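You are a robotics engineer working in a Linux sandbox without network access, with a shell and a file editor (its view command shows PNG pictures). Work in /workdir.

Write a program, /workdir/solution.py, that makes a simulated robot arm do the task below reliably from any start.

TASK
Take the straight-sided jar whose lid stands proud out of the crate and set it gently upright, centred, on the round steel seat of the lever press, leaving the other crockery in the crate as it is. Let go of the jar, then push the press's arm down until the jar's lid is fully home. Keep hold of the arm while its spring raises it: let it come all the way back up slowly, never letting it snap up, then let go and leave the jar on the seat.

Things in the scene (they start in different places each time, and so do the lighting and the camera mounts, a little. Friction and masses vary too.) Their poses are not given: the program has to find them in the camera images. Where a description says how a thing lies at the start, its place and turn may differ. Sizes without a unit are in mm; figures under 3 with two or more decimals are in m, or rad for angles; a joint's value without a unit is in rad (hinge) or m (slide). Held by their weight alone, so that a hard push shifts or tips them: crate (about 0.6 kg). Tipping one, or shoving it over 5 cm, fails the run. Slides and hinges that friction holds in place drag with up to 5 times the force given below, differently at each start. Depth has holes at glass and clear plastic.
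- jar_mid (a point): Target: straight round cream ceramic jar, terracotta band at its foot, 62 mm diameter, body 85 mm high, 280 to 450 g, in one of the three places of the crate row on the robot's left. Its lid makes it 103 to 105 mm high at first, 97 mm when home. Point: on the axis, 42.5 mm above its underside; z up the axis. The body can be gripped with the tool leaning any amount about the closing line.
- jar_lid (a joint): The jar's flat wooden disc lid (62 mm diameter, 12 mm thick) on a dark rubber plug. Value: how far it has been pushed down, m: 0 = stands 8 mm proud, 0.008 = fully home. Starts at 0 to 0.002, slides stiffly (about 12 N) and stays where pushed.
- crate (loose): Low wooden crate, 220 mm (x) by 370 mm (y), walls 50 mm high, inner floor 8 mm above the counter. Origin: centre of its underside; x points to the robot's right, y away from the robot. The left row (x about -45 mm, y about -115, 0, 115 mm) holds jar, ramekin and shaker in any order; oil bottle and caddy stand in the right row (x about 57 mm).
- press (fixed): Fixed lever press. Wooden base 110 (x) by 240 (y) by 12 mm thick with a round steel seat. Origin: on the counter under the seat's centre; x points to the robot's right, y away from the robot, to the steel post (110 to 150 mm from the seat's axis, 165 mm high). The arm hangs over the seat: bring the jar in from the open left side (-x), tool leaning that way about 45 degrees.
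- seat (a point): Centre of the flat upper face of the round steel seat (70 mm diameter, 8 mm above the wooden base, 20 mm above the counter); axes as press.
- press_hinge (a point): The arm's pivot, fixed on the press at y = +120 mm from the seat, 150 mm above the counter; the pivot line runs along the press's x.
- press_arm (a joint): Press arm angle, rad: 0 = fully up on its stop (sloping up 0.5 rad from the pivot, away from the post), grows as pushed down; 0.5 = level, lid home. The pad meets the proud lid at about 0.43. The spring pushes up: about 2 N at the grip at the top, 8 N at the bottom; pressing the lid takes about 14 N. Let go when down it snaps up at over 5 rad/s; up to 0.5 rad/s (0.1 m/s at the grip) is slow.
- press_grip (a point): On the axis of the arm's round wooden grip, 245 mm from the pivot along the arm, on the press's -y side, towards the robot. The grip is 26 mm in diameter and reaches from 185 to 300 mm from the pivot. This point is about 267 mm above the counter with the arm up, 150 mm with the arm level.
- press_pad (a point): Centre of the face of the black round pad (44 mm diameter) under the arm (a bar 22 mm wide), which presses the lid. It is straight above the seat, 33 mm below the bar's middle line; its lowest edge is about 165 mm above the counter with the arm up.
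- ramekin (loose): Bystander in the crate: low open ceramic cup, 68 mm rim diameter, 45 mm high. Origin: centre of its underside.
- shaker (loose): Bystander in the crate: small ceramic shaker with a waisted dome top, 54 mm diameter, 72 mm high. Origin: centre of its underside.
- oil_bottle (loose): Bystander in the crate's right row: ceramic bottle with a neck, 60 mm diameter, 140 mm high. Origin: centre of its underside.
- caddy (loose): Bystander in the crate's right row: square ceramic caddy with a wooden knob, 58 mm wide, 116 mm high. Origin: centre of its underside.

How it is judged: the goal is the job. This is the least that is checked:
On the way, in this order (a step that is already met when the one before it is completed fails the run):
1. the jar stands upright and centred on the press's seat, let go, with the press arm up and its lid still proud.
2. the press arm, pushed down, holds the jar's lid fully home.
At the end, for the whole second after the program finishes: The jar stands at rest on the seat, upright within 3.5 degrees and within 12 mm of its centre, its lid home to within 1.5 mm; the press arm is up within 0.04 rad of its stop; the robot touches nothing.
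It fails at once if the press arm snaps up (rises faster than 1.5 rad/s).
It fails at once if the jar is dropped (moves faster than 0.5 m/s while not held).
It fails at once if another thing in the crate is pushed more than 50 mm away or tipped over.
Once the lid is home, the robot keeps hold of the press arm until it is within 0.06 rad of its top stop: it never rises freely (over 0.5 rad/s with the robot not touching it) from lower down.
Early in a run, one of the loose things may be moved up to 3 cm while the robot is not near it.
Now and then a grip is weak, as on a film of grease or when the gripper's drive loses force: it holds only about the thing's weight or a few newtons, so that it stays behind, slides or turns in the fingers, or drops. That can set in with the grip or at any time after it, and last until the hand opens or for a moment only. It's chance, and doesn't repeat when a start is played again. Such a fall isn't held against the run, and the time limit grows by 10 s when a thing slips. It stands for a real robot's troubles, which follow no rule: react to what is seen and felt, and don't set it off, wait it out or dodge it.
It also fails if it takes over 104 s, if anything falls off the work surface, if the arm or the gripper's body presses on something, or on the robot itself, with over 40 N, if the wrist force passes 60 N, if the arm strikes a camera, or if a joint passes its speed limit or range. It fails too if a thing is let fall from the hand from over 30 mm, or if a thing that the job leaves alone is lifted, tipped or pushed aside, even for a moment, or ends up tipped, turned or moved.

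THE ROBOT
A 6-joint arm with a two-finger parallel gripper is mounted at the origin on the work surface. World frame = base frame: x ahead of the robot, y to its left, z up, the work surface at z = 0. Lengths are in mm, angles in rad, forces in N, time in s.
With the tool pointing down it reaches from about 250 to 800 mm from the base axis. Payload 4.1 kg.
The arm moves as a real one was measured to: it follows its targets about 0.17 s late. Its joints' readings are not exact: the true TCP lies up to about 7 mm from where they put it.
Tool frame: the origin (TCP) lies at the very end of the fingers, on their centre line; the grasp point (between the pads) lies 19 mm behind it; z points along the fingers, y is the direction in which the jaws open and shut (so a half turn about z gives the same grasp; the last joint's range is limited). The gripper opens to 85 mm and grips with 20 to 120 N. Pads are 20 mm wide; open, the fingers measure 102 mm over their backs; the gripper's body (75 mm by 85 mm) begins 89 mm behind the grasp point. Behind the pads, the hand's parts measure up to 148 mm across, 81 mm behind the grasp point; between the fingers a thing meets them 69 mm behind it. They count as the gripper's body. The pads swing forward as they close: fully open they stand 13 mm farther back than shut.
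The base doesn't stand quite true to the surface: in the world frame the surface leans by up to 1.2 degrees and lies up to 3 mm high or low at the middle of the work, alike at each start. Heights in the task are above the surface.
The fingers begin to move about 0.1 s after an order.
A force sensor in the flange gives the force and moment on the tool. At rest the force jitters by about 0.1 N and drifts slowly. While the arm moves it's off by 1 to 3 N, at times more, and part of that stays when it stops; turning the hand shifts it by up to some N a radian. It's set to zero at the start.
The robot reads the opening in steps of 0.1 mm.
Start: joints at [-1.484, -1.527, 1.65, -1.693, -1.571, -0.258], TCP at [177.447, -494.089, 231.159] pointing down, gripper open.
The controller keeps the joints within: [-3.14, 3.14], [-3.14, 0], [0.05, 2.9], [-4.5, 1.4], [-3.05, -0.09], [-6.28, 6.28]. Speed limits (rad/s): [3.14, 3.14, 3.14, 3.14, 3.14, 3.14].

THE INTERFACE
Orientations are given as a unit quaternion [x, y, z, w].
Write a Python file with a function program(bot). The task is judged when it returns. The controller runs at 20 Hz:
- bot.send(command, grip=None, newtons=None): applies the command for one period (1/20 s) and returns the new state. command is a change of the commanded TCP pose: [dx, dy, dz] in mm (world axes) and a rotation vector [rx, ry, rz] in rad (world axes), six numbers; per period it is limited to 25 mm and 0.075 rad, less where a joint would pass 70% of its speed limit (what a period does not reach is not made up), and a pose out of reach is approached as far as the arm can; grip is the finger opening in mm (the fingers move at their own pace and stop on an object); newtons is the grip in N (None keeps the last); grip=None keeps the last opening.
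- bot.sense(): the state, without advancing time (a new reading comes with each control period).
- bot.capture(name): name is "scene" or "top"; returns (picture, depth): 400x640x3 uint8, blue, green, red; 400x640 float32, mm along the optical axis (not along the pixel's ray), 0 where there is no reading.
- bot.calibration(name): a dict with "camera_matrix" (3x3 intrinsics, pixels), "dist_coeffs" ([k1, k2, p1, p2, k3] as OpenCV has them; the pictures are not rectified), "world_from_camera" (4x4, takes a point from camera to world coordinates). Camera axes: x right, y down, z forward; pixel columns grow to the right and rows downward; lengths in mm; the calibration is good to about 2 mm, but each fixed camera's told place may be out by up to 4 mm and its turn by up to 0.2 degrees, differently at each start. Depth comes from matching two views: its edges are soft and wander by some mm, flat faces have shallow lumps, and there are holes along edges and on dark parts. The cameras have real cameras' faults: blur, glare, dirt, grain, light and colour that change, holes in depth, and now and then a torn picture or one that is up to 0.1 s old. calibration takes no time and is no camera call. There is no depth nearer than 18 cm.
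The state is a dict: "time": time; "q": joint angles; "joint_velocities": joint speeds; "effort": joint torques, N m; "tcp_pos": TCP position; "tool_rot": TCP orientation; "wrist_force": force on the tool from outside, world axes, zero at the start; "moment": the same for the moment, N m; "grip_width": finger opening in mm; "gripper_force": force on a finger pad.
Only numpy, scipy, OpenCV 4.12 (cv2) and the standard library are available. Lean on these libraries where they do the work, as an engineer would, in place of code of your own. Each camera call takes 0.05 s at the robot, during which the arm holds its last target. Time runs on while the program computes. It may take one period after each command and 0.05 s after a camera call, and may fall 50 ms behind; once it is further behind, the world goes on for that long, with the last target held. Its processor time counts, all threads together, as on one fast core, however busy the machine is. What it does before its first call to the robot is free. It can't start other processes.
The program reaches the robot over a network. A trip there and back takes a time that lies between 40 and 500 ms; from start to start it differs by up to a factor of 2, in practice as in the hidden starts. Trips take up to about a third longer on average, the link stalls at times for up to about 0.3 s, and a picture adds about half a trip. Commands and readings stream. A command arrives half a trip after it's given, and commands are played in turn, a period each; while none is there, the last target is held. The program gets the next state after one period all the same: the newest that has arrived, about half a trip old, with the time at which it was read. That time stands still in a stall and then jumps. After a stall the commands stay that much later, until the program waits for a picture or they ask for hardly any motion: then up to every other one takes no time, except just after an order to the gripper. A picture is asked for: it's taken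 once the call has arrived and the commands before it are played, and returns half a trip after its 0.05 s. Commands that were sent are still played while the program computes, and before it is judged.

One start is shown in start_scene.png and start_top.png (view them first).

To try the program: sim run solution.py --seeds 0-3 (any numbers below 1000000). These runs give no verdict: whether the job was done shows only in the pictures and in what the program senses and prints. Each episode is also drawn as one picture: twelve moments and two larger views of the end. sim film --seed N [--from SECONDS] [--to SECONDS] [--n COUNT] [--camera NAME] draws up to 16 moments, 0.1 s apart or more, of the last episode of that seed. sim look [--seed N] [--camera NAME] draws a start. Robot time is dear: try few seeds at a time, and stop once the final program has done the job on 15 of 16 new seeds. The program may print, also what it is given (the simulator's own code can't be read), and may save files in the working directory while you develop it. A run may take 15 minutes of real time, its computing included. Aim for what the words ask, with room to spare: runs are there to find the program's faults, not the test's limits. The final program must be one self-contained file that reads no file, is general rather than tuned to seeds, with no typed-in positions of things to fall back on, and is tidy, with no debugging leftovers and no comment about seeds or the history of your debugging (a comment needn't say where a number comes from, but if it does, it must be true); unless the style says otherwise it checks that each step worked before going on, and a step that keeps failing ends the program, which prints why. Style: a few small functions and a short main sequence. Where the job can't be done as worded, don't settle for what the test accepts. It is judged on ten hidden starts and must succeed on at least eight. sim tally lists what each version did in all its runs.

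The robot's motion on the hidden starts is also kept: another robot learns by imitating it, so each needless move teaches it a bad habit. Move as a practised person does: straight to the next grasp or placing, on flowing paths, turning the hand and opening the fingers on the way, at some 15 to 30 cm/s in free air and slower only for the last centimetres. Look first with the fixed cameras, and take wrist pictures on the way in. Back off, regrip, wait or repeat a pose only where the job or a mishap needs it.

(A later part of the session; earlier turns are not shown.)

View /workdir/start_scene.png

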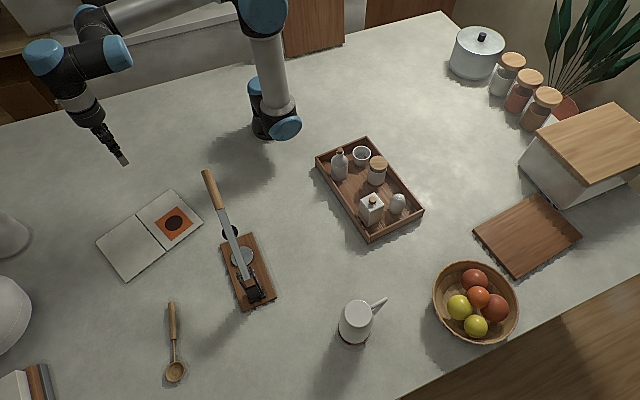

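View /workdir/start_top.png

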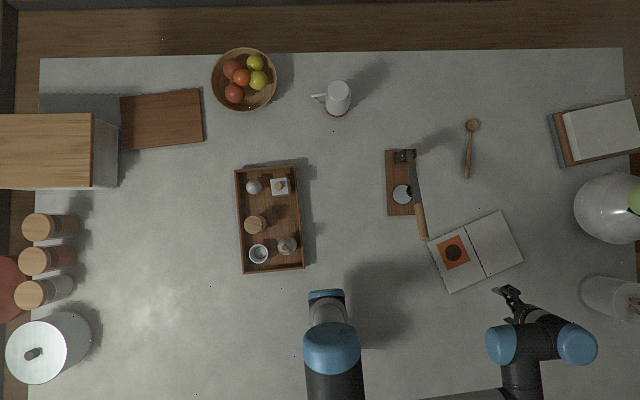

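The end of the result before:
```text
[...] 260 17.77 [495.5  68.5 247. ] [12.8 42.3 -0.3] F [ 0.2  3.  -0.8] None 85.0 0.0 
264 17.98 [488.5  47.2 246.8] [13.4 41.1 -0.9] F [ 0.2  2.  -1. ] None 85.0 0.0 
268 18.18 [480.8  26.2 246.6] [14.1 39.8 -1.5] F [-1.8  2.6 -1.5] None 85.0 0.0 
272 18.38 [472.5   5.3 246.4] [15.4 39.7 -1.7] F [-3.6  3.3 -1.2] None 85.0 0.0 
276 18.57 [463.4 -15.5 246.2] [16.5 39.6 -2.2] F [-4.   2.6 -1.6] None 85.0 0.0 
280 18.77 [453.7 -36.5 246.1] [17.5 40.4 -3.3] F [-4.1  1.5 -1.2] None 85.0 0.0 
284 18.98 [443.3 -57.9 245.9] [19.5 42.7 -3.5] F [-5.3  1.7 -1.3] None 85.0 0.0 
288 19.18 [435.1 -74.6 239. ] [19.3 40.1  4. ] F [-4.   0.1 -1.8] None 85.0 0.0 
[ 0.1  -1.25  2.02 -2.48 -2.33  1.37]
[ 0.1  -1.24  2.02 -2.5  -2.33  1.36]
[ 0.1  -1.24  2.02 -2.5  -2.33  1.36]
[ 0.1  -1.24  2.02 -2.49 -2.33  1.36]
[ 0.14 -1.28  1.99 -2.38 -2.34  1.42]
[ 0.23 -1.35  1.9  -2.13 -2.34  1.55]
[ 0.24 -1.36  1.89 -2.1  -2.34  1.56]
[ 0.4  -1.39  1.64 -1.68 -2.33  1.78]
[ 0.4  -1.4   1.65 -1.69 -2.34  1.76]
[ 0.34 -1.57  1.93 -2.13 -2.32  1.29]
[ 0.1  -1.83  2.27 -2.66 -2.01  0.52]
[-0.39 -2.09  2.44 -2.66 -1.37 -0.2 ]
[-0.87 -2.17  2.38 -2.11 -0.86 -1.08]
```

```bash
cd /workdir; sim film --seed 12 --from 17 --to 50 --n 16; python3 - <<'E'
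exec(open('clear.py').read().split('for f in')[0])
d=pickle.load(open('logs/24_445290.pkl','rb'));b=B(d);C=[Camera(b,'top'),Camera(b,'scene')];see(C,lambda:level(C));p=find_press(C);T=[]
for k0 in (-8,-6,-2):
  row=[]
  for k in (0,1):
    c=C[k];u=cv2.projectPoints(((np.r_[p[:2],70]-c.eye)@c.axes)[None],np.zeros(3),np.zeros(3),c.matrix,c.distortion)[0].ravel().astype(int)
    row.append(cv2.resize(d['pics'][k0+k][2][0][u[1]-24:u[1]+24,u[0]-30:u[0]+30],None,fx=7,fy=7,interpolation=cv2.INTER_CUBIC))
  T.append(np.hstack(row))
cv2.imwrite('o.png',np.vstack(T))
E
ls -t pics | head -1
```

View /workdir/o.png

```text
picture: /workdir/pics/part_1_12.png
DBG press [ 524.7 -306.2   -1.6] [ 522.8 -306.    -1.6] [ 523.5 -308.7   -1.6] [0.7 0.6]
part_1_12.png
```

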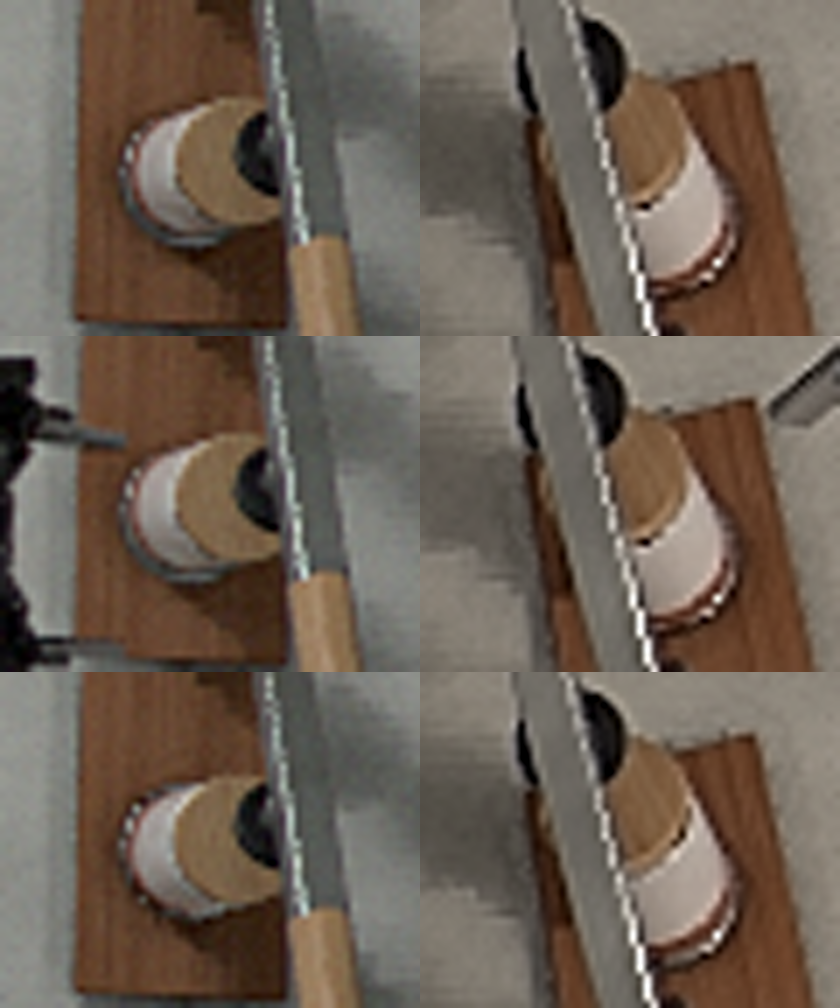

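```bash
cd /workdir; cat > t7.py <<'E'
exec(open('clear.py').read().split('for f in')[0])
def maps(C,p):
    grid=p[:2]+np.mgrid[-26:27:2,-26:27:2].reshape(2,-1).T;M=np.zeros((5,len(grid)))
    def S(c,off,n): 
        pts=np.c_[grid,np.zeros(len(grid))][:,None]+off
        return c.steps(pts.reshape(-1,3),np.tile(n,(len(grid),1))).reshape(2,len(grid),-1)
    for c in C:
        b=np.arctan2(*(c.eye[:2]-p[:2])[::-1]);n=spokes(b+np.linspace(-1.4,1.4,21))
        M[0]+=np.tanh(3*S(c,112*UP+31*n,n)[0]).mean(1)/2
        M[1]+=np.tanh(-3*S(c,29*UP+31*n,n)[0]).mean(1)/2
        M[2]+=np.tanh(5*S(c,124*UP-31*n,-n)[1]).mean(1)/2
        m=spokes(b+np.repeat([-np.pi/2,np.pi/2],10));z=np.tile(np.linspace(35,100,10),2)
        M[3]+=np.tanh(-3*S(c,z[:,None]*UP+31*m,m)[0]).mean(1)/2
        M[4]+=np.tanh(5*S(c,29*UP+31*n,n)[1]).mean(1)/2
    return grid-p[:2],M
for f in sorted(glob.glob('logs/*'),key=lambda f:int(f[5:].split('_')[0])):
    i=int(f[5:].split('_')[0]);d=pickle.load(open(f,'rb'));b=B(d);C=[Camera(b,'top'),Camera(b,'scene')]
    if i in(15,20,21,22):continue
    with contextlib.redirect_stdout(io.StringIO()):
        see(C,lambda:level(C));p=find_press(C)
    n=len(d['pics'])
    for k in ([6] if i<15 else {17:[6,8,n-2],18:[6,8,n-2],24:[n-8,n-6,n-2]}.get(i,[n-2])):
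        b.i=k;see(C,lambda:1);g,M=maps(C,p);o=''
        for w in ([1,1,0,0,0],[2,1,0,1,0],[2,1,1,1,0],[2,.5,1,1,.5]):
            s=np.dot(w,M)/sum(w);j=s.argmax();o+=' | %3d %3d m%.2f'%(*g[j],s[j]-s[apart(g,g[j])>6.5].max())
        print(i,k,o)
E
python3 t7.py
```

View /workdir/pics/part_1_12.png

```text
0 6  |   0  -2 m0.05 |   0   0 m0.16 |   0   0 m0.13 |   0   0 m0.17
1 6  |  -2  -2 m0.16 |  -2   0 m0.19 |   0   0 m0.14 |   0   0 m0.17
2 6  |  -2   2 m0.06 |  -2   0 m0.08 |  -2   0 m0.07 |  -2   0 m0.08
3 6  |  -2  -2 m0.15 |  -2  -2 m0.13 |   0   0 m0.13 |   0   0 m0.16
4 6  |  -2   0 m0.14 |   0   0 m0.15 |   0   0 m0.12 |   0   0 m0.17
5 6  |   0  -2 m0.13 |   0   0 m0.18 |   0   0 m0.12 |   0   0 m0.14
6 6  |  -2  -4 m0.12 |   0  -2 m0.21 |   0  -2 m0.17 |   0  -2 m0.20
7 6  |  -4  -2 m0.14 |  -2  -2 m0.17 |  -2  -2 m0.13 |  -2   0 m0.17
8 6  |  -2   0 m0.17 |  -2   0 m0.22 |   0   2 m0.13 |   0   2 m0.16
9 6  |  -2  -2 m0.15 |  -2  -2 m0.16 |   0   0 m0.14 |   0   0 m0.16
10 6  |  -4  -2 m0.08 |  -2   0 m0.14 |  -2   0 m0.09 |  -2   0 m0.12
11 6  |  -2  -2 m0.13 |  -2  -2 m0.18 |  -2   0 m0.13 |  -2   0 m0.16
12 6  |  -2  -4 m0.11 |   0  -2 m0.15 |   0  -2 m0.10 |   0   0 m0.16
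13 6  |  -2   2 m0.04 |  -2   2 m0.12 |  -2   2 m0.10 |  -2   2 m0.11
14 6  |  -2   0 m0.11 |  -2   0 m0.18 |  -2   0 m0.12 |  -2   0 m0.13
16 8  |  -2   0 m0.17 |  -2   0 m0.23 |  -2   0 m0.16 |  -2   0 m0.18
17 6  |  12  -2 m0.17 |  14   0 m0.14 |  14   0 m0.18 |  14   0 m0.18
17 8  |  14   0 m0.17 |  14   0 m0.14 |  14   0 m0.14 |  12   0 m0.15
17 12  |  -2  -2 m0.11 |   0   0 m0.18 |   0   0 m0.12 |   0   0 m0.15
18 6  |  -2  14 m0.25 |  -2  14 m0.19 |  -2  14 m0.18 |  -2  14 m0.19
18 8  |  -2  14 m0.24 |  -2  14 m0.19 |  -2  14 m0.18 |  -2  14 m0.18
18 12  |  -2   0 m0.11 |  -2   2 m0.18 |   0   2 m0.15 |   0   2 m0.18
19 6  |  -2  -4 m0.12 |  -2  -2 m0.18 |  -2  -2 m0.13 |  -2  -2 m0.15
23 16  |  -4  -2 m0.12 |  -2   0 m0.14 |  -2   0 m0.08 |  -2   0 m0.10
24 22  |   2  -2 m0.00 |   2  -2 m0.09 |   2   0 m0.09 |   2   0 m0.12
24 24  |   2  -2 m0.01 |   2  -2 m0.10 |   2   0 m0.09 |   2   0 m0.13
24 28  |  -2   0 m0.14 |  -2   0 m0.19 |  -2   2 m0.16 |  -2   2 m0.17
```

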